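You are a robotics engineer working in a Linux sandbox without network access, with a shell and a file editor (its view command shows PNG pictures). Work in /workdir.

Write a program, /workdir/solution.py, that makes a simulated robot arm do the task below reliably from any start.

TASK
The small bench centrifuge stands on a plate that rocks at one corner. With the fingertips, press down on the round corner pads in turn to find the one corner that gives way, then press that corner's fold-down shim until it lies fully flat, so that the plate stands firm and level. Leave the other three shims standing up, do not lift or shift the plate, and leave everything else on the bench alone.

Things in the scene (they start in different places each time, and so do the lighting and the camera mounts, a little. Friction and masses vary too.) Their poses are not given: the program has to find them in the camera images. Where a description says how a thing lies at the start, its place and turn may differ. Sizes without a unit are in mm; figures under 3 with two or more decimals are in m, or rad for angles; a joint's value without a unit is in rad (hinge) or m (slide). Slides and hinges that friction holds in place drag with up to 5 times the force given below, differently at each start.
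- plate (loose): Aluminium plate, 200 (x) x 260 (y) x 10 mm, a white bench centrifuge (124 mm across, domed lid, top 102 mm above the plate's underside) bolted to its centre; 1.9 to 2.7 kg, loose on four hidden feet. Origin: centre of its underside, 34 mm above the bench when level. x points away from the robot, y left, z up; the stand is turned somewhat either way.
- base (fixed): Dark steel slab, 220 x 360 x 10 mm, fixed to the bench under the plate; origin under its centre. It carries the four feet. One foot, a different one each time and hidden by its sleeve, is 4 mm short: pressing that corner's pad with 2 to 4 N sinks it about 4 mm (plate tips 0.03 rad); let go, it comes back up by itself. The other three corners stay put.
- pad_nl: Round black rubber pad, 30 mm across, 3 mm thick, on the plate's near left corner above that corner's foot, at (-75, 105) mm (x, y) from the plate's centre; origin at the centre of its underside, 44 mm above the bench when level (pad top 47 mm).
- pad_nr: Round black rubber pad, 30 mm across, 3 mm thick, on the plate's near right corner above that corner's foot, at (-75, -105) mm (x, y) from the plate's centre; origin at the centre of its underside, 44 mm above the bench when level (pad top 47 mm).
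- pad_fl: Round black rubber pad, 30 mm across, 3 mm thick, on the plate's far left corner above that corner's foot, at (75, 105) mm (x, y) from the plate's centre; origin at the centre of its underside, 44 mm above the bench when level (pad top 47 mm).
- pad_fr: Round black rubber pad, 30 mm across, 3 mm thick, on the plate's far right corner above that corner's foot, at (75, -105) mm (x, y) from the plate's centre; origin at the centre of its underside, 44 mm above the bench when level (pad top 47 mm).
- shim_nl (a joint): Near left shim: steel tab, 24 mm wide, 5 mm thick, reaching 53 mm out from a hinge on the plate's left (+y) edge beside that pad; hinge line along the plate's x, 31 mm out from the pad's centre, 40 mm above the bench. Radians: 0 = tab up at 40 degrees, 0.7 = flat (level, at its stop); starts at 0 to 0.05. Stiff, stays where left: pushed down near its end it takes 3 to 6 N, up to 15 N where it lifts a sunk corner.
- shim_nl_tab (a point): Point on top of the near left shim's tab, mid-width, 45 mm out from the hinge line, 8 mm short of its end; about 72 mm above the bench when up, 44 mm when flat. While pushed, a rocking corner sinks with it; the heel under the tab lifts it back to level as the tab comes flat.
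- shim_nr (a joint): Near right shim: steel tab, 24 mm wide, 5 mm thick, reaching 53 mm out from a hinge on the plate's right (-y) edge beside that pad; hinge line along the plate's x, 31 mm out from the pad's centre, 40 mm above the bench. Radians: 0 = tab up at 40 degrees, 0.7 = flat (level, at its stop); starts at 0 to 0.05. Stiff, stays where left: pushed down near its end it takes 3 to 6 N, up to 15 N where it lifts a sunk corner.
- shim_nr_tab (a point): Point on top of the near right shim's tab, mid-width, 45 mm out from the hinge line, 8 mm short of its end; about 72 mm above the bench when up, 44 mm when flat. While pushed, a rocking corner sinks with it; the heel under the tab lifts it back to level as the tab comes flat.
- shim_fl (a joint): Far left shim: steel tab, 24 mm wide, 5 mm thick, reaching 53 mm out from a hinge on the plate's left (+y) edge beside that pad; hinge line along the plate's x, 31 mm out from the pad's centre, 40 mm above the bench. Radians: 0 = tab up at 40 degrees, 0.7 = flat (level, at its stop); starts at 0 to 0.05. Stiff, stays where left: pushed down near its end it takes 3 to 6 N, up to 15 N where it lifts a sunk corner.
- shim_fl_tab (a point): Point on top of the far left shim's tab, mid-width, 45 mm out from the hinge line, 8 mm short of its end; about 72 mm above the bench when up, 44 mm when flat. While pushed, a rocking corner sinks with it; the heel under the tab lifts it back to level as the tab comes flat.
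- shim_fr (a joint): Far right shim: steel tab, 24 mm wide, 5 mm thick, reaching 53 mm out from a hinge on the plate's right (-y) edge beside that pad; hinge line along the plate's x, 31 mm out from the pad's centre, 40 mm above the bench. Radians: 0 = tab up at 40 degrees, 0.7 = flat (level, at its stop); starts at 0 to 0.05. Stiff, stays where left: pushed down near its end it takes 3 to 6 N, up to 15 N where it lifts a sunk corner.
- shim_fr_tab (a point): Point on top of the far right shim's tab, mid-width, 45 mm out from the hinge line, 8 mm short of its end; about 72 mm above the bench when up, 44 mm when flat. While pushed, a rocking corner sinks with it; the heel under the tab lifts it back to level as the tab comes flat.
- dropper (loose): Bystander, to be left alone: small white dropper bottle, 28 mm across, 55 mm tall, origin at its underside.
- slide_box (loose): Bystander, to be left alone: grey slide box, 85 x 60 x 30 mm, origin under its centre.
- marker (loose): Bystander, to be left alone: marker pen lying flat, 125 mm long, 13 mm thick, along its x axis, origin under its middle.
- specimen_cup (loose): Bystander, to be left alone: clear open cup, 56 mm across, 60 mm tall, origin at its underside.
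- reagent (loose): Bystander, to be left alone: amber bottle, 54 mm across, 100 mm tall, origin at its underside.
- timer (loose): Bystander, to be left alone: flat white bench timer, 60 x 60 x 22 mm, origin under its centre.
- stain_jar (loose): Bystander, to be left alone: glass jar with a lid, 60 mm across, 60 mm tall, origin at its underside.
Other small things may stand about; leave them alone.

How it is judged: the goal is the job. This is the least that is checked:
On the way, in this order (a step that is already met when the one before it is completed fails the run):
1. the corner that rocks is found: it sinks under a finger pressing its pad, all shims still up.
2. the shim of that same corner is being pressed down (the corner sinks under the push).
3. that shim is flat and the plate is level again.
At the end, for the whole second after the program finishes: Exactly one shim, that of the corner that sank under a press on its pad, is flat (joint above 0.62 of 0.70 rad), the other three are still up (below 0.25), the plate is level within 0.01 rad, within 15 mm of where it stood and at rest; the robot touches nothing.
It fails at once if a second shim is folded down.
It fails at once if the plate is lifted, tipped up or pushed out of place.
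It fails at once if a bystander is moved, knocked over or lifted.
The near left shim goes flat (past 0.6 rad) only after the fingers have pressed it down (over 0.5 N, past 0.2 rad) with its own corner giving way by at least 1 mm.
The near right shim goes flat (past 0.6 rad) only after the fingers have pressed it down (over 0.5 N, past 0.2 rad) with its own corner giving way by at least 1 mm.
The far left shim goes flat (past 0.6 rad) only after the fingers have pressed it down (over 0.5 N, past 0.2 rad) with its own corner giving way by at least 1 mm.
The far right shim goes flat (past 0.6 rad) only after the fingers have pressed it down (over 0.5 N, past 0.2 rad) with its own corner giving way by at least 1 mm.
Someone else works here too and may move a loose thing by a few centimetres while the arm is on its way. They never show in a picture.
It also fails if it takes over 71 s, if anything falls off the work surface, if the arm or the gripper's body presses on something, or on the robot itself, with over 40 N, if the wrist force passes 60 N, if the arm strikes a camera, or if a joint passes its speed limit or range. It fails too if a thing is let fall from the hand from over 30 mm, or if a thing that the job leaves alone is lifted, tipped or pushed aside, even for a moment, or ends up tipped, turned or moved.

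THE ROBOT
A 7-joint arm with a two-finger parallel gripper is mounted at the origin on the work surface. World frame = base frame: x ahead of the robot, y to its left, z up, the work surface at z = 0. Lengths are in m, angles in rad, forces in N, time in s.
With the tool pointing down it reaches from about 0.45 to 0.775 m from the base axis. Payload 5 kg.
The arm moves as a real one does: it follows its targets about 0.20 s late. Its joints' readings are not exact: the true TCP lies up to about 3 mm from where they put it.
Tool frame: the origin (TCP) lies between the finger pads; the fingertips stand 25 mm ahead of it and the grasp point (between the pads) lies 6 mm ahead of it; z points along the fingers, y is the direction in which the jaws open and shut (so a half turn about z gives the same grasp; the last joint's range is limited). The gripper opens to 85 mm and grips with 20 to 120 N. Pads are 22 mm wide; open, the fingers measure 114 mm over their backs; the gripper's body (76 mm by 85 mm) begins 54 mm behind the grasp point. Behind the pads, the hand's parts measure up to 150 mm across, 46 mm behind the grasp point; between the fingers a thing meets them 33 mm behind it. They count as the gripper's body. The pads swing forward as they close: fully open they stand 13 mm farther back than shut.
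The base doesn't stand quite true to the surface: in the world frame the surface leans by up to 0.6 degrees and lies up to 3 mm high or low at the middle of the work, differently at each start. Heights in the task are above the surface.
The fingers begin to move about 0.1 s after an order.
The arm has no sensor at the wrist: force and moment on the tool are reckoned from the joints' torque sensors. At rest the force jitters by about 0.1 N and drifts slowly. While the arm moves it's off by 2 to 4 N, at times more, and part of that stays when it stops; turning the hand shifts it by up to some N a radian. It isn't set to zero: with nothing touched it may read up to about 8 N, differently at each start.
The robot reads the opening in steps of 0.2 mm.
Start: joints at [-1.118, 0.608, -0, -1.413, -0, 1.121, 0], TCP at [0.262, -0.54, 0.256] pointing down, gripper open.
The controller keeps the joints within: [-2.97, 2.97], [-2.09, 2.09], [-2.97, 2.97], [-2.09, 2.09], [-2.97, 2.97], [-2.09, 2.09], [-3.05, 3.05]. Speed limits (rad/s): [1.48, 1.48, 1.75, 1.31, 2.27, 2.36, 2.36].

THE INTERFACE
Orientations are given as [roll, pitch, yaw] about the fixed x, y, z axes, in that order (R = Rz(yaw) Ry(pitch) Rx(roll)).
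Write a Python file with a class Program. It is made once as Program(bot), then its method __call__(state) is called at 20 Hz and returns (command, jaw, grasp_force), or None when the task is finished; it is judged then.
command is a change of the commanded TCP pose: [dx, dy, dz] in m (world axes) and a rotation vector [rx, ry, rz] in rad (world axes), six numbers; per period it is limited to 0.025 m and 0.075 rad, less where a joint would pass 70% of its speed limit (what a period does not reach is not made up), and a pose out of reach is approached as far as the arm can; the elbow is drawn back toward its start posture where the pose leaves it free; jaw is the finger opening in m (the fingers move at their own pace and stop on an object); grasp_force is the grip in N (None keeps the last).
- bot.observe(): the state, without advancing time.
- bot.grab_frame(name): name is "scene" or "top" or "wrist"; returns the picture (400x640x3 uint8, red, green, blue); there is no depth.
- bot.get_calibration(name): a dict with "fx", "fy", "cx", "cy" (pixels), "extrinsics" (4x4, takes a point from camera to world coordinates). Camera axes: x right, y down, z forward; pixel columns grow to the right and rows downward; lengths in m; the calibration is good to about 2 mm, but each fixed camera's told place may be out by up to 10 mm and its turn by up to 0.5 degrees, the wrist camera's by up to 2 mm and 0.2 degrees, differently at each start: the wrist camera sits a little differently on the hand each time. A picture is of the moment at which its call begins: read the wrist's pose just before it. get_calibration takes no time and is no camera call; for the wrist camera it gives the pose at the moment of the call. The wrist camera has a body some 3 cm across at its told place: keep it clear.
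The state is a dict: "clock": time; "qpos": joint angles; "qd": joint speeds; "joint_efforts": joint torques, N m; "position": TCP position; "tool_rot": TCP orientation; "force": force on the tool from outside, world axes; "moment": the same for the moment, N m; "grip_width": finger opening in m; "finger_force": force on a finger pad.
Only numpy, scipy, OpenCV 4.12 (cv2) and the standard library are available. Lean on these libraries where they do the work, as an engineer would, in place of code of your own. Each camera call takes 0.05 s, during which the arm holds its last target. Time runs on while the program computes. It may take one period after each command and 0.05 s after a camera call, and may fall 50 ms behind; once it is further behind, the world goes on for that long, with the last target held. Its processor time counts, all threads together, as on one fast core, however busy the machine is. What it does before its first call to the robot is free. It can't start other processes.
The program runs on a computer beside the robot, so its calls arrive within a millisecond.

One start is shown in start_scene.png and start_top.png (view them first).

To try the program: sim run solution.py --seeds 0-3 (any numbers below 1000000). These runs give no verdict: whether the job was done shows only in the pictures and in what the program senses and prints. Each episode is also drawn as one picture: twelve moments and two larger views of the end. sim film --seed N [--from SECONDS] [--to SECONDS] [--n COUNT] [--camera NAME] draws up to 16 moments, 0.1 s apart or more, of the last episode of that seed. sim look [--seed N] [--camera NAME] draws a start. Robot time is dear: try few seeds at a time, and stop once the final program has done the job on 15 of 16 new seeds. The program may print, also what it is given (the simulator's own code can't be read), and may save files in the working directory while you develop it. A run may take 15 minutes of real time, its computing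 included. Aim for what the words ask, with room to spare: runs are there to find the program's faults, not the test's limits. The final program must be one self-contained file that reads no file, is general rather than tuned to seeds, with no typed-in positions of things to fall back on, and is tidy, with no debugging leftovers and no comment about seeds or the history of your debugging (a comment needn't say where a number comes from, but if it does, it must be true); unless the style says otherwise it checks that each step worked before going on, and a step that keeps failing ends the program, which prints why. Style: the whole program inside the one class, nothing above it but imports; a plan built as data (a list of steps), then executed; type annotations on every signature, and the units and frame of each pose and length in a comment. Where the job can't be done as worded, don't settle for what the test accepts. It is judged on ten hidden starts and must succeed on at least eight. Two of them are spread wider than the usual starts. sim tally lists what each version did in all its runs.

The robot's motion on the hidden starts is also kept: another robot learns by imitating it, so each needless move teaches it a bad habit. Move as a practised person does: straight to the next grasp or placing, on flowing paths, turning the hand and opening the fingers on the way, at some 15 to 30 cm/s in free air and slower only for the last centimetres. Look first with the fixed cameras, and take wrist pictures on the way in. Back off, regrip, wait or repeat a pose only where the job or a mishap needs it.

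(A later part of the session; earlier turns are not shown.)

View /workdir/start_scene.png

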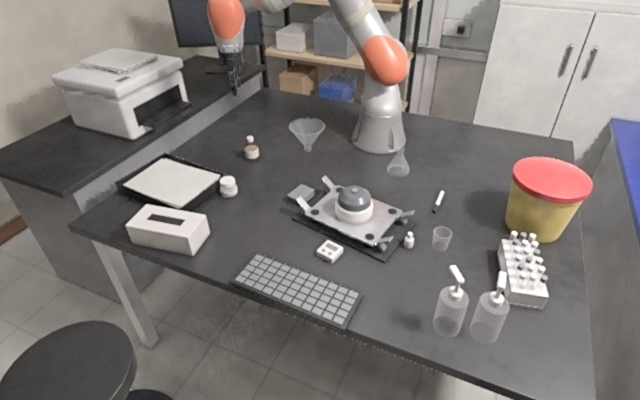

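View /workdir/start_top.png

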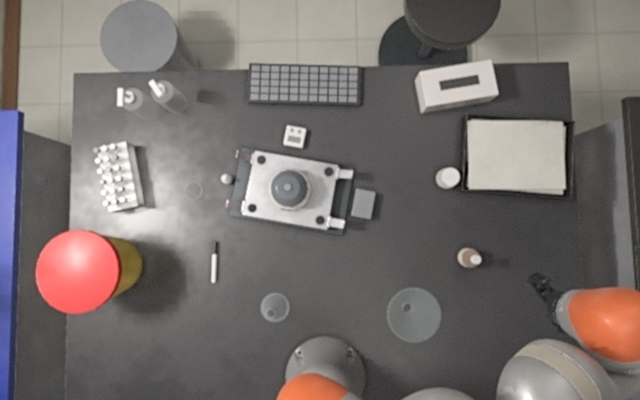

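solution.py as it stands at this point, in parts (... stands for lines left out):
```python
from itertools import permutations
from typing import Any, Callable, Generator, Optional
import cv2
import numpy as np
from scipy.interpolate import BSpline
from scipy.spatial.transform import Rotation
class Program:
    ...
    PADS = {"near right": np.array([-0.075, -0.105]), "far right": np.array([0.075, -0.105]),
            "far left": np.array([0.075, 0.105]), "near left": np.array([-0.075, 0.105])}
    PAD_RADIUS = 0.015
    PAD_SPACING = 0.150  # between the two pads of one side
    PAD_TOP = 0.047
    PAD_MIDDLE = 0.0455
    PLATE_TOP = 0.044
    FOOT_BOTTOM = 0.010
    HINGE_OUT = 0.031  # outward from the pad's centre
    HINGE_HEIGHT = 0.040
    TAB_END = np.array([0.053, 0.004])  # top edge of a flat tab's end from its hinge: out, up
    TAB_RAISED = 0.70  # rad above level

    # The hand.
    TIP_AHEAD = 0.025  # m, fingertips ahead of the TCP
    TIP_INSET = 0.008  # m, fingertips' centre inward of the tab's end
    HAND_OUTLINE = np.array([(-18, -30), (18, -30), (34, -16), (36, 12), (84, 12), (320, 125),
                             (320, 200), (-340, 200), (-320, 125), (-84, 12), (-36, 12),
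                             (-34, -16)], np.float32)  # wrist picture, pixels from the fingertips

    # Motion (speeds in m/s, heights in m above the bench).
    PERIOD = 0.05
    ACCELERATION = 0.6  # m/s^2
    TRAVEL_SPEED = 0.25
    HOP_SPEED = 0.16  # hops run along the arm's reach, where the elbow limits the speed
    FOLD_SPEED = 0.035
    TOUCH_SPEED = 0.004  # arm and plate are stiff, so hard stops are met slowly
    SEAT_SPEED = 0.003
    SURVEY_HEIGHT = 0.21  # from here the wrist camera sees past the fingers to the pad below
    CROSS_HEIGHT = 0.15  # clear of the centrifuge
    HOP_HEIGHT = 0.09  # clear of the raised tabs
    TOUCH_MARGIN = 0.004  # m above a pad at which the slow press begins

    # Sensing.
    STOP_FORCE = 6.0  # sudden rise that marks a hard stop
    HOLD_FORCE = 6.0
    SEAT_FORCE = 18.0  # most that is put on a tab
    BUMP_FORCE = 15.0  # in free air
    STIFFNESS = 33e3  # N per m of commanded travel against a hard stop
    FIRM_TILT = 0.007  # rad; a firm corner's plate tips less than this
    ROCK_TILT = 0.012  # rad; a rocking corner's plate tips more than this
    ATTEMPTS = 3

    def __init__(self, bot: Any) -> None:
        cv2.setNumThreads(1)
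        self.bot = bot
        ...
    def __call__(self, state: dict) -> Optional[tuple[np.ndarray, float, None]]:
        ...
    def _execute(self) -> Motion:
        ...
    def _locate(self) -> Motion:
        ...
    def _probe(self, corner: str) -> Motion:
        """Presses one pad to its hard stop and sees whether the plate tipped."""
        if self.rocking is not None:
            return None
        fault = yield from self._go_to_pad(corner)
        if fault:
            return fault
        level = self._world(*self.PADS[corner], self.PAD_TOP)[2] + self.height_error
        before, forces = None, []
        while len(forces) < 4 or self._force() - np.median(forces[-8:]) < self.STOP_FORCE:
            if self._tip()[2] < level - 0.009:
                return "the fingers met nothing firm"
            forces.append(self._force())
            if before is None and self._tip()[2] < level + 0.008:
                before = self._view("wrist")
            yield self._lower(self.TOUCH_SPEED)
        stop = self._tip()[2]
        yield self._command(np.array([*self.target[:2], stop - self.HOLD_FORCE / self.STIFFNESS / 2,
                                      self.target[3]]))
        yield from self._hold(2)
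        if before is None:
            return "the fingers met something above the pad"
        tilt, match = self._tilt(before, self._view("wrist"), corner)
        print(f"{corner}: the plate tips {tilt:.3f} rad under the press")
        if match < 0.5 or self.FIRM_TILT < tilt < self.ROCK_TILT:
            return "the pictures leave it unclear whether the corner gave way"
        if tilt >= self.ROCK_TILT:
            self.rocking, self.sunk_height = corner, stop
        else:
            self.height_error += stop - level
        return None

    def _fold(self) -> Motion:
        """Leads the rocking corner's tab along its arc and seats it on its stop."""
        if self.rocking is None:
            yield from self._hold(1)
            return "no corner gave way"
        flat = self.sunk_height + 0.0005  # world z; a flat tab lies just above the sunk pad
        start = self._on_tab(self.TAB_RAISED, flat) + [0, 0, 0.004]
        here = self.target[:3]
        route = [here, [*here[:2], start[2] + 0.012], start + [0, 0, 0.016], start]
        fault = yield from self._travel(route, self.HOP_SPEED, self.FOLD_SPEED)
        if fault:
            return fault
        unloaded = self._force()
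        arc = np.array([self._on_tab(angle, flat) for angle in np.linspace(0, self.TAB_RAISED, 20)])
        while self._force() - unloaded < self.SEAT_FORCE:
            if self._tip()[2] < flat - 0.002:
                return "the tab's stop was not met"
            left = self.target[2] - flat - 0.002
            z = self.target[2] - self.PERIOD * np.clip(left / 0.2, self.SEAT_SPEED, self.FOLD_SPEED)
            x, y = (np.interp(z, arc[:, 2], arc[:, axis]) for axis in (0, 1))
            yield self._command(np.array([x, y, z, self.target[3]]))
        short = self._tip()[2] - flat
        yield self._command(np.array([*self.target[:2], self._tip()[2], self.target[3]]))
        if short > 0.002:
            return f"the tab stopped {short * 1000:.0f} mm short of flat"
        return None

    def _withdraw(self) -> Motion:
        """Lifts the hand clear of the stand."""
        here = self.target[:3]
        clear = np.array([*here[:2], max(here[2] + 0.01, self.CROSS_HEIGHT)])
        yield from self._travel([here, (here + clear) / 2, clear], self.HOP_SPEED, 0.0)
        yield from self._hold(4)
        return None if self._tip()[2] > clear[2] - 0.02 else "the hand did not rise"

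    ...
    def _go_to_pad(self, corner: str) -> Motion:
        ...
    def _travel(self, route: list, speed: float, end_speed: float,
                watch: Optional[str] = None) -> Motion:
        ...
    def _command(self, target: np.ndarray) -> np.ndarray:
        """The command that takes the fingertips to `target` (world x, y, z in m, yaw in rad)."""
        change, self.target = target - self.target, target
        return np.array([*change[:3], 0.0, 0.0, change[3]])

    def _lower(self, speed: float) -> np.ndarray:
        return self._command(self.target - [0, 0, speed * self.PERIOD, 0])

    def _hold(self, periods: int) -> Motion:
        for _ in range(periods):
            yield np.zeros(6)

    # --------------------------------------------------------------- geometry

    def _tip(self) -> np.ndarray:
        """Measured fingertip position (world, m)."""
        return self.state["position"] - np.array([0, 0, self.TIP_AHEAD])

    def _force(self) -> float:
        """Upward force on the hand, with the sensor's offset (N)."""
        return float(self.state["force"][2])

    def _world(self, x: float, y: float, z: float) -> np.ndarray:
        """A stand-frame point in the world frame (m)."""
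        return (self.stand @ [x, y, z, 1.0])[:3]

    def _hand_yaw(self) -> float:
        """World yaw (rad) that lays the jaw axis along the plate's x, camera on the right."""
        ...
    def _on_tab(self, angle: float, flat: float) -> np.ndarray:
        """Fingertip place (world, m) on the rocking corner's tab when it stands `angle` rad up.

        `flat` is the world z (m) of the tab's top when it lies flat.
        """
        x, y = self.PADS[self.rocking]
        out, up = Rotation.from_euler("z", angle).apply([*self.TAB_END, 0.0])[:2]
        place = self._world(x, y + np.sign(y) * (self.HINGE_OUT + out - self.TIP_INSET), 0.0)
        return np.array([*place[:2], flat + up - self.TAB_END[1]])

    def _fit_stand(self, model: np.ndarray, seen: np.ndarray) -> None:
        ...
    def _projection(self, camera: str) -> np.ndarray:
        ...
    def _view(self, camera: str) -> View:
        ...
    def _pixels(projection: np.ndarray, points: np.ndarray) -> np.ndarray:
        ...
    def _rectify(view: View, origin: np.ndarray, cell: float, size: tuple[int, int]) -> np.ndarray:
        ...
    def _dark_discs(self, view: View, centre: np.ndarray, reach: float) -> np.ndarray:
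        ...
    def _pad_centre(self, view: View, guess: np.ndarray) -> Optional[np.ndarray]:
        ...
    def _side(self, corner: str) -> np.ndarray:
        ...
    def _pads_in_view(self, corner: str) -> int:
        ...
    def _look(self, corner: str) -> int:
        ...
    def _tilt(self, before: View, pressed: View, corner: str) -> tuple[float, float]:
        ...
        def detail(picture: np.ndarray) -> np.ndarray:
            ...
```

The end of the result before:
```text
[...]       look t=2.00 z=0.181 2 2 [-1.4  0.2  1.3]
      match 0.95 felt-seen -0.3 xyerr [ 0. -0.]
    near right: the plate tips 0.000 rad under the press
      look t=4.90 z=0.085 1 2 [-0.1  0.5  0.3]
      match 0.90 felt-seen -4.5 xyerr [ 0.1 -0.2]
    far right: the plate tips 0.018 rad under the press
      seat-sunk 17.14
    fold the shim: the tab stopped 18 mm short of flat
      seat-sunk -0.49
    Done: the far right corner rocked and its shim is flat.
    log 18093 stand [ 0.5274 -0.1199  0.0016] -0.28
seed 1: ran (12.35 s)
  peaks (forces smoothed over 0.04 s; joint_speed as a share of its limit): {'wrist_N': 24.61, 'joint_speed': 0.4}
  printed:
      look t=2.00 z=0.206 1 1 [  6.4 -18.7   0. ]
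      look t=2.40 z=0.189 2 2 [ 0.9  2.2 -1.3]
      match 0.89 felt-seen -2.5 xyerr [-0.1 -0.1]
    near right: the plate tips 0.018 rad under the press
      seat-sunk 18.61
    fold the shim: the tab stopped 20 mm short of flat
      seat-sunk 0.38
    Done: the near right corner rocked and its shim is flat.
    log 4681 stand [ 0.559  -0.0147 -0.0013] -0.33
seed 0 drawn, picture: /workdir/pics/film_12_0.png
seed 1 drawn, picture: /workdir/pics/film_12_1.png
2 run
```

```bash
cd /workdir; cat > dump.py <<'E'
import pickle,numpy as np,sys
np.set_printoptions(precision=1,suppress=True,linewidth=200)
L,P,sh=pickle.load(open(f'd/r{sys.argv[1]}.pkl','rb'))
for t,p,s in L:
    if t in sys.argv[2:]:print(t,round(s['clock'],2),(p[:3]-[0,0,sh])*1e3,(s['position']-[0,0,.025+sh])*1e3,s['force'])
E
python3 dump.py 18093 fold out; python3 dump.py 4681 fold | tail -n +18; sim film --seed 0 --from 8 --to 15 --camera wrist --n 12
```

```text
fold 8.3 [ 570.7 -241.4    1.4] [ 570.8 -241.6   -0.1] [ 5.3 -1.   5.7]
fold 8.4 [ 570.7 -241.5    4.4] [ 570.8 -241.6    0. ] [ 5.6 -1.4  3.1]
fold 8.45 [ 570.6 -241.7    8.9] [ 570.8 -241.6    0.2] [ 6.7 -1.2 -0.5]
fold 8.5 [ 570.5 -242.2   14.9] [ 570.7 -241.6    0.8] [ 7.5 -0.9 -2.6]
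fold 8.55 [ 570.1 -243.3   22.3] [ 570.7 -241.6    2.3] [ 6.8  0.2 -3.2]
fold 8.6 [ 569.6 -245.4   30. ] [ 570.6 -241.6    4.8] [ 6.7 -0.1 -4.8]
fold 8.65 [ 568.7 -248.5   37.3] [ 570.5 -241.8    8.5] [ 6.2 -0.1 -4.4]
fold 8.7 [ 567.4 -253.1   43.7] [ 570.3 -242.5   13.4] [ 5.8  0.3 -3.8]
fold 8.75 [ 565.6 -259.2   48.5] [ 570.1 -243.6   19.2] [ 6.4  0.7 -4.2]
fold 8.8 [ 563.5 -266.4   51.1] [ 569.6 -245.5   25.4] [ 6.6  0.5 -3.4]
fold 8.85 [ 561.4 -274.1   51.9] [ 568.9 -248.4   31.6] [ 6.   1.1 -2.5]
fold 8.9 [ 559.3 -281.2   51.8] [ 567.9 -252.4   37.3] [ 5.6  0.6 -2.5]
fold 8.95 [ 557.5 -287.5   50.9] [ 566.5 -257.4   42. ] [ 4.5 -0.4 -1.5]
fold 9.0 [ 556.  -292.8   49.2] [ 564.8 -263.3   45.4] [ 4.6 -1.2 -1.1]
fold 9.05 [ 554.9 -296.8   46.4] [ 563.1 -269.5   47.6] [ 3.7 -2.1 -2.4]
fold 9.1 [ 554.2 -299.    43. ] [ 561.3 -275.7   48.7] [ 3.8 -2.1 -2.3]
fold 9.15 [ 554.  -299.9   39.8] [ 559.5 -281.6   48.8] [ 4.3 -1.8 -1.8]
fold 9.2 [ 554.  -300.    37.7] [ 558.  -286.8   47.9] [ 4.6 -2.6 -1.2]
fold 9.25 [ 554. -300.   36.] [ 556.8 -291.    46.2] [ 4.1 -2.5 -1. ]
fold 9.3 [ 554.  -300.    34.2] [ 555.8 -294.1   44.1] [ 4.7 -2.3 -1.1]
fold 9.35 [ 553.6 -301.2   32.5] [ 555.1 -296.2   41.9] [ 5.6 -1.7 -1.6]
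fold 9.4 [ 553.2 -302.7   30.7] [ 554.7 -297.6   39.8] [ 5.3 -1.4 -2.2]
fold 9.45 [ 552.8 -304.    29. ] [ 554.4 -298.6   37.8] [ 4.8 -1.2 -2.2]
fold 9.5 [ 552.5 -305.3   27.2] [ 554.1 -299.6   35.9] [ 5.5 -1.2 -2.9]
fold 9.55 [ 552.1 -306.4   25.5] [ 553.8 -300.7   34.1] [ 5.3 -1.5 -2.5]
fold 9.6 [ 551.8 -307.4   23.7] [ 553.5 -301.8   32.3] [ 5.1 -1.6 -2. ]
fold 9.65 [ 551.6 -308.4   22. ] [ 553.2 -303.    30.5] [ 5.1 -1.9 -1.3]
fold 9.7 [ 551.3 -309.3   20.2] [ 552.9 -304.2   28.7] [ 5.5 -2.  -1.2]
fold 9.75 [ 551.1 -310.1   18.5] [ 552.6 -305.2   27. ] [5.6 0.3 5.2]
fold 9.8 [ 550.9 -310.8   16.7] [ 552.4 -306.3   25.4] [ 4.7 -1.2  6.9]
fold 9.85 [ 550.7 -311.5   15. ] [ 552.1 -307.4   23.7] [ 4.4 -2.3  8.6]
fold 9.9 [ 550.5 -312.1   13.2] [ 551.7 -308.5   22. ] [ 3.  -3.7  9.7]
fold 9.95 [ 550.4 -312.6   11.5] [ 551.5 -309.5   20.3] [ 1.6 -4.9 16.2]
fold 10.0 [ 550.4 -312.6   18.8] [ 551.3 -310.5   18.8] [-0.9 -7.8 19.6]
fold 10.05 [ 550.4 -312.6   20.3] [ 551.  -311.5   17.1] [-1.8 -9.3 18.2]
fold 10.1 [ 550.4 -312.5   23.3] [ 550.7 -312.1   16.3] [-0.1 -7.5 14.3]
fold 10.15 [ 550.4 -312.4   27.8] [ 550.5 -312.3   16.8] [ 2.5 -4.1  4.9]
fold 10.2 [ 550.5 -312.1   33.7] [ 550.4 -312.3   17.9] [ 4.5 -2.5 -1.9]
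fold 10.25 [ 550.8 -311.2   41.2] [ 550.4 -312.2   19.9] [ 4.7 -2.2 -1.8]
fold 10.3 [ 551.2 -309.5   47.9] [ 550.4 -312.2   22.8] [ 5.6 -3.  -2.4]
fold 10.35 [ 552.4 -305.5   51.9] [ 550.5 -312.    26.8] [ 5.  -3.1 -2.4]
fold 10.4 [ 553.5 -301.6   49.1] [ 550.6 -311.7   31.8] [ 5.  -2.2 -2.1]
fold 10.45 [ 553.8 -300.5   44.7] [ 550.9 -310.7   37.1] [ 4.9 -1.7 -1.7]
fold 10.5 [ 553.9 -300.1   41.1] [ 551.6 -309.    41.5] [ 5.1 -1.  -0.6]
fold 10.55 [ 554.  -300.    38.2] [ 552.3 -306.7   43.9] [ 4.9 -0.5 -0.6]
fold 10.6 [ 554.  -300.    37.7] [ 552.9 -304.7   44.3] [ 5.4 -0.5 -0.6]
fold 10.65 [ 554. -300.   36.] [ 553.3 -303.1   43.4] [ 5.6 -0.8 -1.2]
fold 10.7 [ 554.  -300.    34.2] [ 553.5 -302.    41.9] [ 5.8 -0.6 -1.6]
fold 10.75 [ 553.6 -301.2   32.5] [ 553.7 -301.3   40.4] [ 4.9 -0.7 -1.4]
fold 10.8 [ 553.2 -302.7   30.7] [ 553.8 -300.8   38.8] [ 5.2 -0.7 -1.3]
fold 10.85 [ 552.8 -304.    29. ] [ 553.8 -300.7   37.2] [ 5.1 -0.2 -0.8]
fold 10.9 [ 552.5 -305.3   27.2] [ 553.7 -300.9   35.5] [ 5.3 -0.  -0.9]
fold 10.95 [ 552.1 -306.4   25.5] [ 553.6 -301.5   33.8] [ 5.3 -0.1 -1.7]
fold 11.0 [ 551.8 -307.4   23.7] [ 553.3 -302.4   32.1] [ 5.7 -0.2 -2.3]
fold 11.05 [ 551.6 -308.4   22. ] [ 553.  -303.4   30.4] [ 5.5 -0.5 -2.1]
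fold 11.1 [ 551.3 -309.3   20.2] [ 552.7 -304.4   28.6] [ 4.9 -1.2 -2.4]
fold 11.15 [ 551.1 -310.1   18.5] [ 552.4 -305.5   26.9] [ 4.6 -1.  -2.8]
fold 11.2 [ 550.9 -310.8   16.7] [ 552.1 -306.5   25.1] [ 4.5 -0.9 -3.1]
fold 11.25 [ 550.7 -311.5   15. ] [ 551.8 -307.5   23.4] [ 4.1 -1.3 -3.2]
fold 11.3 [ 550.5 -312.1   13.2] [ 551.6 -308.4   21.6] [ 3.6 -1.2 -3.1]
fold 11.35 [ 550.4 -312.6   11.5] [ 551.3 -309.2   19.9] [ 3.7  0.  -2.6]
fold 11.4 [ 550.2 -313.     9.7] [ 551.2 -310.    18.2] [ 4.1 -0.6 -2.3]
fold 11.45 [ 550.1 -313.4    8. ] [ 551.  -310.6   16.5] [4.9 3.8 6.4]
fold 11.5 [ 550.  -313.7    6.6] [ 551.  -311.3   14.9] [2.4 1.4 7.8]
fold 11.55 [ 550.  -313.9    5.6] [ 550.7 -312.    13.3] [2.  0.5 8.4]
fold 11.6 [ 550.  -314.     4.8] [ 550.5 -312.6   11.6] [ 1.1 -0.8  8.5]
fold 11.65 [ 549.9 -314.1    4.2] [ 550.3 -313.1   10. ] [ 0.8 -1.5  8.6]
fold 11.7 [ 549.9 -314.2    3.8] [ 550.2 -313.5    8.6] [ 0.9 -2.3  7.8]
fold 11.75 [ 549.9 -314.2    3.5] [ 550.1 -313.8    7.4] [ 1.1 -3.1  7.7]
fold 11.8 [ 549.9 -314.2    3.2] [ 550.  -314.1    6.4] [ 1.5 -2.9  7.4]
fold 11.85 [ 549.9 -314.3    3. ] [ 549.9 -314.2    5.6] [ 1.1 -3.4  7.1]
fold 11.9 [ 549.9 -314.3    2.9] [ 549.9 -314.4    5. ] [ 1.7 -3.4  6.7]
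fold 11.95 [ 549.9 -314.3    2.7] [ 549.9 -314.5    4.5] [ 1.8 -3.4  6.5]
fold 12.0 [ 549.9 -314.3    2.6] [ 549.8 -314.5    4.1] [ 1.6 -3.5  6.6]
fold 12.05 [ 549.9 -314.3    2.4] [ 549.8 -314.6    3.8] [ 1.3 -3.7  6.3]
fold 12.1 [ 549.9 -314.3    2.3] [ 549.8 -314.6    3.5] [ 1.4 -3.8  6.3]
fold 12.15 [ 549.9 -314.4    2.1] [ 549.8 -314.7    3.3] [ 1.7 -3.7  6.3]
fold 12.2 [ 549.9 -314.4    2. ] [ 549.8 -314.7    3.1] [ 1.6 -3.6  6.3]
fold 12.25 [ 549.9 -314.4    1.8] [ 549.8 -314.7    2.9] [ 1.4 -3.6  6.4]
fold 12.3 [ 549.9 -314.4    1.7] [ 549.8 -314.7    2.8] [ 1.  -3.5  6.2]
fold 12.35 [ 549.8 -314.4    1.5] [ 549.8 -314.8    2.6] [ 1.2 -3.6  6.4]
fold 12.4 [ 549.8 -314.4    1.4] [ 549.8 -314.8    2.4] [ 0.8 -3.6  6.6]
fold 12.45 [ 549.8 -314.4    1.2] [ 549.7 -314.8    2.3] [ 0.9 -3.8  6.4]
fold 12.5 [ 549.8 -314.5    1.1] [ 549.7 -314.8    2.1] [ 1.4 -3.8  6.6]
fold 12.55 [ 549.8 -314.5    0.9] [ 549.7 -314.8    2. ] [ 1.2 -3.9  6.5]
fold 12.6 [ 549.8 -314.5    0.8] [ 549.7 -314.9    1.8] [ 1.5 -3.8  6.4]
fold 12.65 [ 549.8 -314.5    0.6] [ 549.7 -314.9    1.7] [ 1.2 -3.8  6.5]
fold 12.7 [ 549.8 -314.5    0.5] [ 549.7 -314.9    1.5] [ 1.2 -3.7  6.3]
fold 12.75 [ 549.8 -314.5    0.3] [ 549.7 -314.9    1.4] [ 0.9 -3.9  6.6]
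fold 12.8 [ 549.8 -314.5    0.2] [ 549.7 -314.9    1.2] [ 1.2 -3.6  6.5]
fold 12.85 [ 549.8 -314.5    0. ] [ 549.7 -315.     1.1] [ 1.1 -3.9  6.5]
fold 12.9 [ 549.8 -314.5   -0.1] [ 549.7 -315.     0.9] [ 1.1 -3.9  6.7]
fold 12.95 [ 549.8 -314.5   -0.3] [ 549.7 -315.     0.8] [ 0.9 -4.3  6.5]
fold 13.0 [ 549.8 -314.5   -0.4] [ 549.7 -315.     0.6] [ 1.1 -4.4  6.8]
fold 13.05 [ 549.8 -314.5   -0.6] [ 549.7 -315.     0.5] [ 0.9 -4.5  7. ]
fold 13.1 [ 549.8 -314.5   -0.7] [ 549.6 -315.     0.3] [ 0.9 -4.4  7.2]
fold 13.15 [ 549.8 -314.5   -0.9] [ 549.6 -315.     0.2] [ 0.9 -4.6  7.9]
fold 13.2 [ 549.8 -314.5   -1. ] [ 549.6 -315.     0.1] [ 0.6 -4.5  8.8]
fold 13.25 [ 549.8 -314.5   -1.2] [ 549.7 -315.1   -0.1] [ 0.2 -4.7  9.3]
fold 13.3 [ 549.8 -314.5   -1.3] [ 549.7 -315.1   -0.2] [-0.3 -4.8 11.6]
fold 13.35 [ 549.8 -314.5   -1.5] [ 549.7 -315.1   -0.3] [-0.8 -4.4 14.2]
fold 13.4 [ 549.8 -314.5   -1.6] [ 549.7 -315.1   -0.3] [-1.6 -4.2 16.5]
fold 13.45 [ 549.8 -314.5   -0.4] [ 549.7 -315.1   -0.4] [-1.8 -3.5 18.5]
out 13.5 [ 549.8 -314.5    1.1] [ 549.8 -315.1   -0.5] [-1.9 -3.3 20.2]
out 13.55 [ 549.8 -314.5    4.1] [ 549.8 -315.1   -0.5] [-1.9 -3.6 17.4]
out 13.6 [ 549.8 -314.5    8.6] [ 549.7 -315.1   -0.3] [ 0.  -4.5  5.4]
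out 13.65 [ 549.8 -314.5   14.6] [ 549.7 -314.8    0.2] [ 5.5 -0.9 -4.5]
out 13.7 [ 549.8 -314.5   22.1] [ 549.7 -314.5    1.7] [ 5.7 -1.1 -4.3]
out 13.75 [ 549.8 -314.5   30.1] [ 549.7 -314.5    4.3] [ 6.4 -1.  -4.7]
out 13.8 [ 549.8 -314.5   38.1] [ 549.7 -314.5    8.1] [ 6.4 -0.9 -4.3]
out 13.85 [ 549.8 -314.5   46.1] [ 549.8 -314.5   13.1] [ 5.7 -0.5 -3.3]
out 13.9 [ 549.8 -314.5   54.1] [ 549.8 -314.5   19. ] [ 4.6  0.7 -2.9]
out 13.95 [ 549.8 -314.5   62.1] [ 549.9 -314.5   25.7] [ 3.2  0.  -2.9]
out 14.0 [ 549.8 -314.5   70.1] [ 549.9 -314.6   32.9] [ 4.8  0.6 -2.5]
out 14.05 [ 549.8 -314.5   77.4] [ 550.  -314.6   40.4] [ 4.5  0.7 -2.8]
out 14.1 [ 549.8 -314.5   83.9] [ 550.  -314.6   48. ] [ 4.3  0.  -2.3]
out 14.15 [ 549.8 -314.5   89.7] [ 550.  -314.6   55.8] [ 4.5  0.5 -2.8]
out 14.2 [ 549.8 -314.5   94.6] [ 550.1 -314.6   63.3] [ 4.6 -0.6 -2.3]
out 14.25 [ 549.8 -314.5   98.7] [ 550.1 -314.6   70.5] [ 4.5 -0.1 -1.6]
out 14.3 [ 549.8 -314.5  102. ] [ 550.1 -314.6   77.2] [ 4.1 -0.7 -2. ]
out 14.35 [ 549.8 -314.5  104.4] [ 550.1 -314.6   83.3] [ 4.8 -0.8 -2.3]
out 14.4 [ 549.8 -314.5  105.9] [ 550.  -314.6   88.7] [ 5.2 -1.9 -1.8]
out 14.45 [ 549.8 -314.5  105.9] [ 550.  -314.6   93.3] [ 4.8 -1.9 -1.9]
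out 14.5 [ 549.8 -314.5  105.9] [ 550.  -314.6   97.1] [ 4.9 -1.4 -1.4]
out 14.55 [ 549.8 -314.5  105.9] [ 550.  -314.6  100.1] [ 4.3 -2.  -1.8]
out 14.6 [ 549.8 -314.5  105.9] [ 549.9 -314.6  102.1] [ 4.8 -2.  -2.3]
out 14.65 [ 549.8 -314.5  105.9] [ 549.9 -314.6  103.5] [ 4.8 -2.1 -3.1]
fold 6.1 [ 434.9 -147.9   37.7] [ 439.6 -134.9   47.9] [-4.5 -2.7  0.3]
fold 6.15 [ 434.9 -147.9   36. ] [ 438.2 -139.    46.2] [-5.1 -2.8 -0.2]
fold 6.2 [ 434.9 -147.9   34.2] [ 437.1 -142.1   44.1] [-5.9 -2.5 -0.4]
fold 6.25 [ 434.5 -149.1   32.5] [ 436.3 -144.2   41.9] [-5.7 -2.2 -0.3]
fold 6.3 [ 434.  -150.5   30.7] [ 435.8 -145.6   39.8] [-6.1 -1.9 -0.9]
fold 6.35 [ 433.6 -151.9   29. ] [ 435.4 -146.6   37.8] [-6.3 -2.  -1.2]
fold 6.4 [ 433.1 -153.1   27.2] [ 435.1 -147.5   35.9] [-6.5 -1.8 -0.4]
fold 6.45 [ 432.8 -154.2   25.5] [ 434.7 -148.6   34.1] [-5.8 -1.5 -0.5]
fold 6.5 [ 432.4 -155.2   23.7] [ 434.3 -149.7   32.3] [-4.6 -0.9  0.9]
fold 6.55 [ 432.1 -156.2   22. ] [ 433.9 -150.9   30.5] [-4.1 -0.2  0.4]
fold 6.6 [ 431.8 -157.    20.2] [ 433.5 -152.    28.7] [-3.9 -0.7  0. ]
fold 6.65 [ 431.5 -157.8   18.5] [ 433.2 -153.1   26.9] [-2.7  4.9  7. ]
fold 6.7 [ 431.3 -158.5   16.7] [ 432.9 -154.    25.3] [-4.5  1.9 10.7]
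fold 6.75 [ 431.1 -159.2   15. ] [ 432.6 -155.1   23.6] [-5.  -0.1 11.7]
fold 6.8 [ 430.9 -159.8   13.2] [ 432.3 -156.2   21.9] [-5.1 -1.6 14.8]
fold 6.85 [ 430.9 -159.8   20.2] [ 432.1 -157.1   20.2] [-6.4 -3.  22.9]
fold 6.9 [ 430.9 -159.8   21.7] [ 431.9 -158.1   18.6] [-7.5 -7.8 24.6]
fold 6.95 [ 430.9 -159.7   24.7] [ 431.6 -158.9   17.9] [-5.1 -5.  18.3]
fold 7.0 [ 430.9 -159.6   29.2] [ 431.4 -159.1   18.3] [-2.1 -0.8  7.1]
fold 7.05 [ 431.1 -159.3   35.2] [ 431.2 -159.2   19.5] [-2.  -1.6 -1.3]
fold 7.1 [ 431.4 -158.3   42.6] [ 431.  -159.4   21.4] [-2.4 -1.8 -0.8]
fold 7.15 [ 432.  -156.4   49. ] [ 431.  -159.4   24.4] [-3.2 -2.2 -1.4]
fold 7.2 [ 433.5 -151.9   51.8] [ 431.  -159.2   28.4] [-3.7 -3.  -1.5]
fold 7.25 [ 434.5 -149.    48. ] [ 431.2 -158.8   33.3] [-4.5 -3.1 -1. ]
fold 7.3 [ 434.8 -148.2   43.8] [ 431.7 -157.7   38.4] [-4.5 -3.4 -0.1]
fold 7.35 [ 434.9 -148.    40.3] [ 432.5 -155.9   42.3] [-4.3 -3.4  1.6]
fold 7.4 [ 434.9 -147.9   37.7] [ 433.2 -153.8   44.1] [-3.6 -3.   1.7]
fold 7.45 [ 434.9 -147.9   36. ] [ 433.8 -152.    44.1] [-4.5 -2.6  0.9]
fold 7.5 [ 434.9 -147.9   34.2] [ 434.2 -150.6   43. ] [-4.9 -2.2  0.8]
fold 7.55 [ 434.5 -149.1   32.5] [ 434.4 -149.7   41.3] [-4.9 -2.6  0.3]
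fold 7.6 [ 434.  -150.5   30.7] [ 434.6 -149.    39.5] [-4.5 -2.3  0.3]
fold 7.65 [ 433.6 -151.9   29. ] [ 434.7 -148.8   37.6] [-3.8 -2.8  0.2]
fold 7.7 [ 433.1 -153.1   27.2] [ 434.6 -149.    35.8] [-3.5 -2.6  0.3]
fold 7.75 [ 432.8 -154.2   25.5] [ 434.4 -149.5   34. ] [-3.2 -2.9  1.1]
fold 7.8 [ 432.4 -155.2   23.7] [ 434.1 -150.3   32.2] [-3.3 -2.6  1.4]
fold 7.85 [ 432.1 -156.2   22. ] [ 433.8 -151.2   30.4] [-3.4 -2.4  0.9]
fold 7.9 [ 431.8 -157.    20.2] [ 433.4 -152.3   28.7] [-3.1 -2.9  0.7]
fold 7.95 [ 431.5 -157.8   18.5] [ 433.1 -153.3   26.9] [-2.8 -3.7  0.9]
fold 8.0 [ 431.3 -158.5   16.7] [ 432.8 -154.3   25.2] [-2.3 -3.6  1.3]
fold 8.05 [ 431.1 -159.2   15. ] [ 432.4 -155.3   23.4] [-2.8 -3.4  1.3]
fold 8.1 [ 430.9 -159.8   13.2] [ 432.1 -156.2   21.7] [-2.6 -2.4  2.1]
fold 8.15 [ 430.7 -160.3   11.5] [ 431.9 -157.    19.9] [-2.7 -2.2  2.4]
fold 8.2 [ 430.6 -160.8    9.7] [ 431.6 -157.7   18.2] [-1.3  4.1 14.3]
fold 8.25 [ 430.4 -161.1    8. ] [ 431.6 -158.4   16.6] [-4.  -0.2 17.4]
fold 8.3 [ 430.3 -161.4    6.6] [ 431.4 -159.1   14.9] [-4.9 -3.6 18.5]
fold 8.35 [ 430.3 -161.6    5.6] [ 431.2 -159.9   13.2] [-5.5 -6.  18.3]
fold 8.4 [ 430.2 -161.7    4.8] [ 431.  -160.5   11.5] [-5.8 -7.1 18.1]
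fold 8.45 [ 430.2 -161.8    4.2] [ 430.8 -161.     9.9] [-6.1 -8.1 16.7]
fold 8.5 [ 430.2 -161.9    3.8] [ 430.7 -161.4    8.5] [-6.1 -9.  17. ]
fold 8.55 [ 430.2 -161.9    3.5] [ 430.6 -161.7    7.3] [-6.5 -9.4 16.6]
fold 8.6 [ 430.2 -161.9    3.2] [ 430.5 -161.9    6.4] [-6.8 -9.6 15.9]
fold 8.65 [ 430.2 -161.9    3. ] [ 430.4 -162.1    5.6] [ -6.8 -10.   15.5]
fold 8.7 [ 430.1 -162.     2.9] [ 430.4 -162.2    4.9] [ -7.1 -10.3  15.6]
fold 8.75 [ 430.1 -162.     2.7] [ 430.4 -162.3    4.4] [ -6.8 -10.3  15.4]
fold 8.8 [ 430.1 -162.     2.6] [ 430.3 -162.4    4. ] [ -7.1 -10.2  14.9]
fold 8.85 [ 430.1 -162.     2.4] [ 430.3 -162.5    3.7] [ -7.  -10.2  15.1]
fold 8.9 [ 430.1 -162.     2.3] [ 430.3 -162.5    3.5] [ -7.2 -10.4  15.5]
fold 8.95 [ 430.1 -162.     2.1] [ 430.3 -162.5    3.3] [ -7.2 -10.4  15. ]
fold 9.0 [ 430.1 -162.1    2. ] [ 430.3 -162.6    3.1] [ -7.3 -10.5  15.1]
fold 9.05 [ 430.1 -162.1    1.8] [ 430.3 -162.6    2.9] [ -7.2 -10.6  14.8]
fold 9.1 [ 430.1 -162.1    1.7] [ 430.3 -162.6    2.7] [ -7.3 -10.7  14.8]
fold 9.15 [ 430.1 -162.1    1.5] [ 430.3 -162.6    2.6] [ -7.  -10.9  15. ]
fold 9.2 [ 430.1 -162.1    1.4] [ 430.2 -162.6    2.4] [ -7.2 -10.9  14.8]
fold 9.25 [ 430.1 -162.1    1.2] [ 430.2 -162.7    2.2] [ -7.  -10.8  14.9]
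fold 9.3 [ 430.1 -162.1    1.1] [ 430.2 -162.7    2.1] [ -7.2 -10.7  15. ]
fold 9.35 [ 430.1 -162.2    0.9] [ 430.2 -162.7    1.9] [ -7.3 -10.8  14.9]
fold 9.4 [ 430.1 -162.2    0.8] [ 430.2 -162.7    1.8] [ -7.4 -10.8  14.7]
fold 9.45 [ 430.1 -162.2    0.6] [ 430.2 -162.7    1.6] [ -7.4 -11.2  15. ]
fold 9.5 [ 430.1 -162.2    0.5] [ 430.2 -162.7    1.5] [ -7.3 -11.1  15. ]
fold 9.55 [ 430.1 -162.2    0.3] [ 430.2 -162.8    1.3] [ -7.3 -11.1  15. ]
fold 9.6 [ 430.1 -162.2    0.2] [ 430.2 -162.8    1.2] [ -7.4 -11.3  15.3]
fold 9.65 [ 430.1 -162.2    0. ] [ 430.2 -162.8    1. ] [ -7.5 -11.4  15.6]
fold 9.7 [ 430.1 -162.2   -0.1] [ 430.2 -162.8    0.9] [ -7.7 -11.4  16.1]
fold 9.75 [ 430.1 -162.2   -0.3] [ 430.2 -162.8    0.8] [ -7.9 -11.6  16.9]
fold 9.8 [ 430.1 -162.2   -0.4] [ 430.2 -162.9    0.6] [ -8.5 -11.8  17.6]
fold 9.85 [ 430.1 -162.2    0.5] [ 430.2 -162.9    0.5] [ -8.9 -11.7  20.6]
picture: /workdir/pics/part_0_0.png
```

View /workdir/pics/part_0_0.png

View /workdir/pics/film_12_1.png

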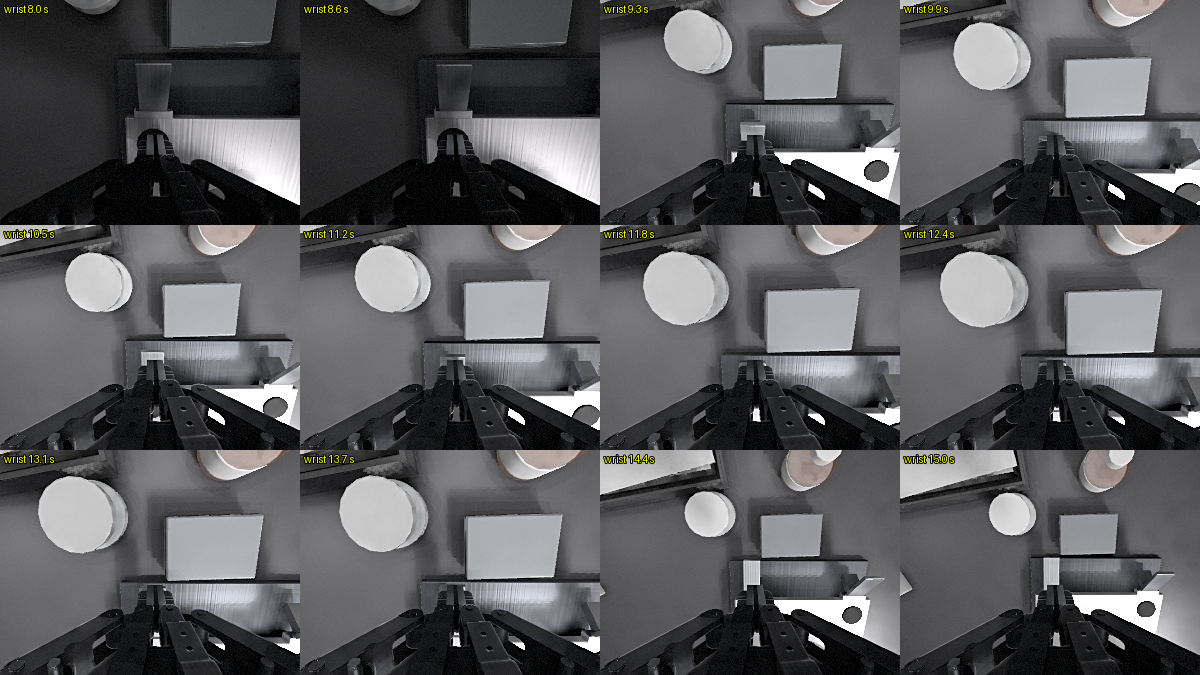

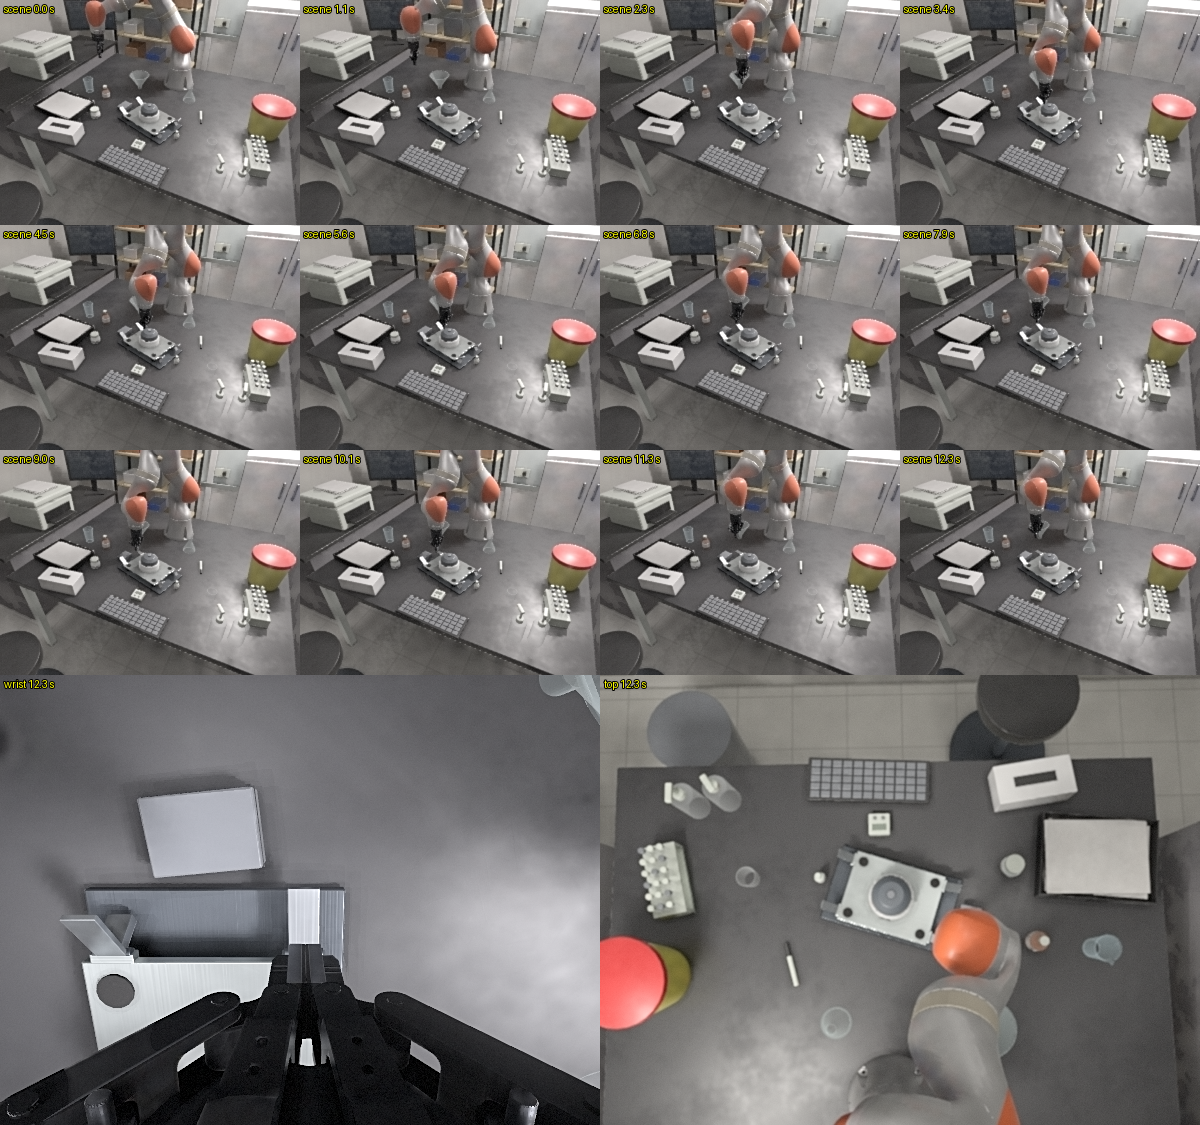

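```bash
cd /workdir; python3 - <<'E'
s=open('solution.py').read()
a=s.index("        flat = self.sunk_height + 0.0005");b=s.index("    def _withdraw")
s=s[:a]+'''        flat = self.sunk_height + 0.0005  # world z; a flat tab lies just above the sunk pad
        arc = np.array([self._on_tab(angle, flat) for angle in np.linspace(0, self.TAB_RAISED, 20)])
        here, start = self.target[:3], arc[-1] + [0, 0, self.TAB_SINK + 0.003]
        route = [here, [*here[:2], start[2] + 0.010], start + [0, 0, 0.014], start]
        fault = yield from self._travel(route, self.HOP_SPEED, self.FOLD_SPEED)
        if fault:
            return fault
        unloaded, forces = self._force(), [self._force()]
        while not (self._tip()[2] < flat + 0.002 and self._stopped(forces)):
            if self._force() - unloaded > self.FOLD_FORCE:
                yield self._ease()
                return f"the tab jammed {(self._tip()[2] - flat) * 1000:.0f} mm short of flat"
            if self._tip()[2] < flat - 0.003:
                return "the tab's stop was not met"
            forces.append(self._force())
            left = self.target[2] - flat - 0.001
            z = self.target[2] - self.PERIOD * np.clip(left / 0.15, self.TOUCH_SPEED, self.FOLD_SPEED)
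            x, y = (np.interp(z, arc[:, 2], arc[:, axis]) for axis in (0, 1))
            yield self._command(np.array([x, y, z, self.target[3]]))
        yield self._ease()
        return None

'''+s[b:]
s=s.replace('''while len(forces) < 4 or self._force() - np.median(forces[-8:]) < self.STOP_FORCE:''','while not self._stopped(forces):')
s=s.replace('''        yield self._command(np.array([*self.target[:2], stop - self.HOLD_FORCE / self.STIFFNESS / 2,
                                      self.target[3]]))
''','''        yield self._ease()
''')
s=s.replace('''    def _hold(''','''    def _ease(self) -> np.ndarray:
        """Takes back the travel that the arm has yet to follow, leaving a light press."""
        return self._command(np.array([*self.target[:2], self._tip()[2] - 0.0001, self.target[3]]))

    def _hold(''')
s=s.replace('''    def _world(''','''    def _stopped(self, forces: list[float]) -> bool:
        """Whether the upward force has just risen sharply over its earlier readings (N)."""
        return len(forces) > 3 and self._force() - np.median(forces[-12:]) > self.STOP_FORCE

    def _world(''')
s=s.replace('''    HOLD_FORCE = 6.0
    SEAT_FORCE = 18.0  # most that is put on a tab
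''','''    FOLD_FORCE = 35.0  # most that is put on a tab
''').replace('''    STIFFNESS = 33e3  # N per m of commanded travel against a hard stop
''','').replace("    SEAT_SPEED = 0.003\n","").replace("FOLD_SPEED = 0.035","FOLD_SPEED = 0.03")
s=s.replace('''    TAB_RAISED = 0.70  # rad above level
''','''    TAB_RAISED = 0.70  # rad above level
    TAB_SINK = 0.0055  # how far a tab's end drops with its sunk corner
    HEEL_LANDS = 0.55  # rad above level; below this the heel lifts the corner back
''')
s=s.replace('''        return np.array([*place[:2], flat + up - self.TAB_END[1]])''','''        sink = self.TAB_SINK * min(1.0, angle / self.HEEL_LANDS)
        return np.array([*place[:2], flat + up - self.TAB_END[1] - sink])''')
open('solution.py','w').write(s)
E
cat > post.py <<'E'

_B2=Program
class Program(_B2):
    def __init__(s,bot):
        super().__init__(bot);s.plan.append(('post',s._post,()))
    def _post(s):
        print('  POST t=%.1f'%s.state['clock']);c=s.rocking;sh=s.sunk_height;s.rocking=None
        o=s.stand.copy();r=yield from s._probe(c)
        print('  POST',r,'rocks still:',s.rocking,'pad-sunk %.1f'%((s._tip()[2]-sh)*1e3),'shift',((s.stand-o)[:3,3]*1e3).round(1),'turn %.4f'%np.arcsin((o[:3,:3].T@s.stand[:3,:3])[1,0]))
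        s.rocking=c;s.sunk_height=sh
        yield from s._withdraw()
E
cat solution.py wrap.py post.py > dev.py; sim run dev.py --seeds 1-4; python3 dump.py 4681 fold | tail -n +22
```

```text
seed 1: ran (14.95 s)
  peaks (forces smoothed over 0.04 s; joint_speed as a share of its limit): {'wrist_N': 22.22, 'joint_speed': 0.4}
  printed:
      look t=2.00 z=0.206 1 1 [  6.4 -18.7   0. ]
      look t=2.40 z=0.189 2 2 [ 0.9  2.2 -1.3]
      match 0.89 felt-seen -2.5 xyerr [-0.1 -0.1]
    near right: the plate tips 0.018 rad under the press
      seat-sunk 0.34
      POST t=9.3
      look t=9.45 z=0.150 1 1 [ 0.5 -0.   0. ]
      look t=10.25 z=0.243 2 2 [-0.3 -0.4  0.1]
      match 0.94 felt-seen 0.9 xyerr [ 0. -0.]
    near right: the plate tips 0.000 rad under the press
      POST None rocks still: None pad-sunk 3.4 shift [ 0.1 -0.3  0.1] turn 0.0006
    Done: the near right corner rocked and its shim is flat.
    log 4681 stand [ 0.5591 -0.015  -0.0012] -0.32
seed 2: ran (19.0 s)
  peaks (forces smoothed over 0.04 s; joint_speed as a share of its limit): {'wrist_N': 21.2, 'joint_speed': 0.41}
  printed:
      look t=1.95 z=0.206 1 1 [-13.3  -5.9   0. ]
      look t=2.40 z=0.184 2 2 [ 1.   2.9 -3.1]
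      match 0.95 felt-seen 1.2 xyerr [ 0. -0.]
    near right: the plate tips 0.000 rad under the press
      look t=5.00 z=0.081 1 2 [0.6 0.2 1.1]
      match 0.91 felt-seen -3.6 xyerr [ 0.2 -0.2]
    far right: the plate tips 0.018 rad under the press
      seat-sunk -0.39
      POST t=12.9
      look t=13.05 z=0.150 1 1 [0.5 0.9 0. ]
      look t=13.85 z=0.243 2 2 [-0.3  0.4 -0.6]
      match 0.95 felt-seen 0.4 xyerr [ 0. -0.]
    far right: the plate tips 0.000 rad under the press
      POST None rocks still: None pad-sunk 3.5 shift [ 0.2  1.3 -0.6] turn -0.0000
    Done: the far right corner rocked and its shim is flat.
    log 1560 stand [ 0.5706 -0.0203 -0.0026] -0.25
seed 3: ran (26.0 s)
  peaks (forces smoothed over 0.04 s; joint_speed as a share of its limit): {'wrist_N': 18.86, 'joint_speed': 0.4}
  printed:
      look t=2.30 z=0.204 2 2 [-1.9  2.   0.2]
      match 0.92 felt-seen -3.4 xyerr [0.1 0. ]
    near right: the plate tips 0.003 rad under the press
      look t=6.40 z=0.082 1 2 [-0.2  1.3 -1.4]
      match 0.93 felt-seen -0.5 xyerr [0. 0.]
    far right: the plate tips 0.000 rad under the press
      look t=9.30 z=0.142 1 1 [1.2 0.4 0. ]
      match 0.86 felt-seen -0.9 xyerr [0. 0.]
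    far left: the plate tips 0.000 rad under the press
      look t=12.20 z=0.082 1 2 [-2.1 -0.2 -1.7]
      match 0.82 felt-seen -4.5 xyerr [-0.1  0.1]
    near left: the plate tips 0.018 rad under the press
      seat-sunk 0.08
      POST t=19.6
      look t=19.75 z=0.150 2 2 [-0.  -1.2  1.9]
      match 0.90 felt-seen -2.8 xyerr [0. 0.]
    near left: the plate tips 0.003 rad under the press
      POST None rocks still: None pad-sunk 3.4 shift [-0.4 -1.8  1.9] turn -0.0049
    Done: the near left corner rocked and its shim is flat.
    log 10495 stand [ 0.5567  0.0948 -0.0009] 0.45
seed 4: ran (19.2 s)
  peaks (forces smoothed over 0.04 s; joint_speed as a share of its limit): {'wrist_N': 17.43, 'joint_speed': 0.4}
  printed:
      look t=2.20 z=0.205 1 2 [ 6.1 -3.6 -0.8]
      match 0.95 felt-seen 3.3 xyerr [ 0.1 -0. ]
    near right: the plate tips 0.000 rad under the press
      look t=4.65 z=0.081 1 2 [-1.1 -0.1  0.9]
      match 0.90 felt-seen -2.3 xyerr [ 0.2 -0.1]
    far right: the plate tips 0.018 rad under the press
      seat-sunk 0.12
      POST t=12.6
      look t=12.75 z=0.150 1 1 [0.  0.8 0. ]
      look t=13.55 z=0.246 2 2 [ 0.5 -0.5  0.6]
      match 0.94 felt-seen 0.6 xyerr [0. 0.]
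    far right: the plate tips 0.003 rad under the press
      POST None rocks still: None pad-sunk 3.5 shift [0.6 0.5 0.6] turn -0.0012
    Done: the far right corner rocked and its shim is flat.
    log 38538 stand [0.5389 0.0864 0.0007] 0.32
seed 1 drawn, picture: /workdir/pics/film_16_1.png
seed 2 drawn, picture: /workdir/pics/film_16_2.png
seed 3 drawn, picture: /workdir/pics/film_16_3.png
seed 4 drawn, picture: /workdir/pics/film_16_4.png
4 run
fold 6.3 [ 434.9 -147.9   30.7] [ 435.7 -145.8   38.3] [-6.1 -1.9 -0.9]
fold 6.35 [ 434.9 -147.9   29.2] [ 435.4 -146.6   36.7] [-6.3 -2.3 -1.1]
fold 6.4 [ 434.7 -148.4   27.7] [ 435.2 -147.1   35.1] [-6.5 -2.1 -0.4]
fold 6.45 [ 434.3 -149.7   26.2] [ 435.1 -147.4   33.5] [-6.  -1.7 -0.5]
fold 6.5 [ 433.9 -150.9   24.7] [ 435.  -147.7   32. ] [-5.1 -2.1 -0.6]
fold 6.55 [ 433.5 -152.    23.2] [ 434.9 -148.    30.5] [-4.5 -1.2 -0.7]
fold 6.6 [ 433.1 -153.2   21.7] [ 434.6 -148.6   29. ] [-4.2  2.4  0.2]
fold 6.65 [ 432.7 -154.4   20.2] [ 434.4 -149.2   27.4] [-4.   2.7  0.5]
fold 6.7 [ 432.3 -155.5   18.7] [ 434.1 -150.1   26. ] [-4.4  4.9  8.4]
fold 6.75 [ 432.  -156.5   17.2] [ 433.8 -151.1   24.6] [-4.9  3.5  9.4]
fold 6.8 [ 431.7 -157.4   15.7] [ 433.5 -152.2   23.1] [-4.3  3.4  9.1]
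fold 6.85 [ 431.4 -158.2   14.2] [ 433.2 -153.2   21.6] [-4.   4.8 10.7]
fold 6.9 [ 431.2 -159.    12.7] [ 432.9 -154.3   20.1] [-3.7  4.4 15. ]
fold 6.95 [ 430.9 -159.6   11.2] [ 432.6 -155.4   18.7] [-3.6  3.  16.2]
fold 7.0 [ 430.7 -160.2    9.7] [ 432.3 -156.4   17.2] [-2.5  1.8 16.2]
fold 7.05 [ 430.6 -160.7    8.2] [ 432.1 -157.3   15.7] [-2.   0.6 14.9]
fold 7.1 [ 430.4 -161.1    6.7] [ 431.8 -158.1   14.2] [-2.4  0.1 14.6]
fold 7.15 [ 430.3 -161.5    5.2] [ 431.6 -158.9   12.7] [-2.2  0.3 14.2]
fold 7.2 [ 430.2 -161.7    4. ] [ 431.4 -159.5   11.2] [-2.2  0.1 13.4]
fold 7.25 [ 430.2 -161.9    3.1] [ 431.2 -160.     9.7] [-2.3  0.7 12.8]
fold 7.3 [ 430.2 -161.9    2.6] [ 431.1 -160.5    8.3] [-1.9  0.9 12. ]
fold 7.35 [ 430.1 -162.     2.2] [ 430.9 -160.9    6.9] [-1.7  1.1 12.1]
fold 7.4 [ 430.1 -162.     2. ] [ 430.8 -161.1    5.7] [-1.   1.7 11.9]
fold 7.45 [ 430.1 -162.1    1.8] [ 430.8 -161.4    4.7] [-1.4  2.4 11.6]
fold 7.5 [ 430.1 -162.1    1.6] [ 430.7 -161.5    3.9] [-1.5  3.2 11.7]
fold 7.55 [ 430.1 -162.1    1.4] [ 430.7 -161.6    3.3] [-1.4  3.4 11.5]
fold 7.6 [ 430.1 -162.1    1.2] [ 430.7 -161.7    2.9] [-1.1  3.9 11.7]
fold 7.65 [ 430.1 -162.1    1. ] [ 430.6 -161.7    2.5] [-0.8  3.8 11.6]
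fold 7.7 [ 430.1 -162.2    0.8] [ 430.6 -161.7    2.2] [-0.6  4.  11.7]
fold 7.75 [ 430.1 -162.2    0.6] [ 430.6 -161.8    1.9] [-0.5  3.9 12.2]
fold 7.8 [ 430.1 -162.2    0.4] [ 430.6 -161.8    1.7] [-0.8  3.8 12.5]
fold 7.85 [ 430.1 -162.2    0.2] [ 430.6 -161.8    1.5] [-0.7  4.4 12.5]
fold 7.9 [ 430.1 -162.2   -0. ] [ 430.6 -161.8    1.2] [-0.5  4.3 12.5]
fold 7.95 [ 430.1 -162.2   -0.2] [ 430.6 -161.9    1. ] [-0.7  2.8 13. ]
fold 8.0 [ 430.1 -162.2   -0.4] [ 430.6 -161.9    0.8] [-0.5  3.1 13.9]
fold 8.05 [ 430.1 -162.2   -0.6] [ 430.6 -161.9    0.6] [-0.9  3.  14.9]
fold 8.1 [ 430.1 -162.2    0.4] [ 430.6 -162.     0.5] [-1.4  2.7 19.1]
```

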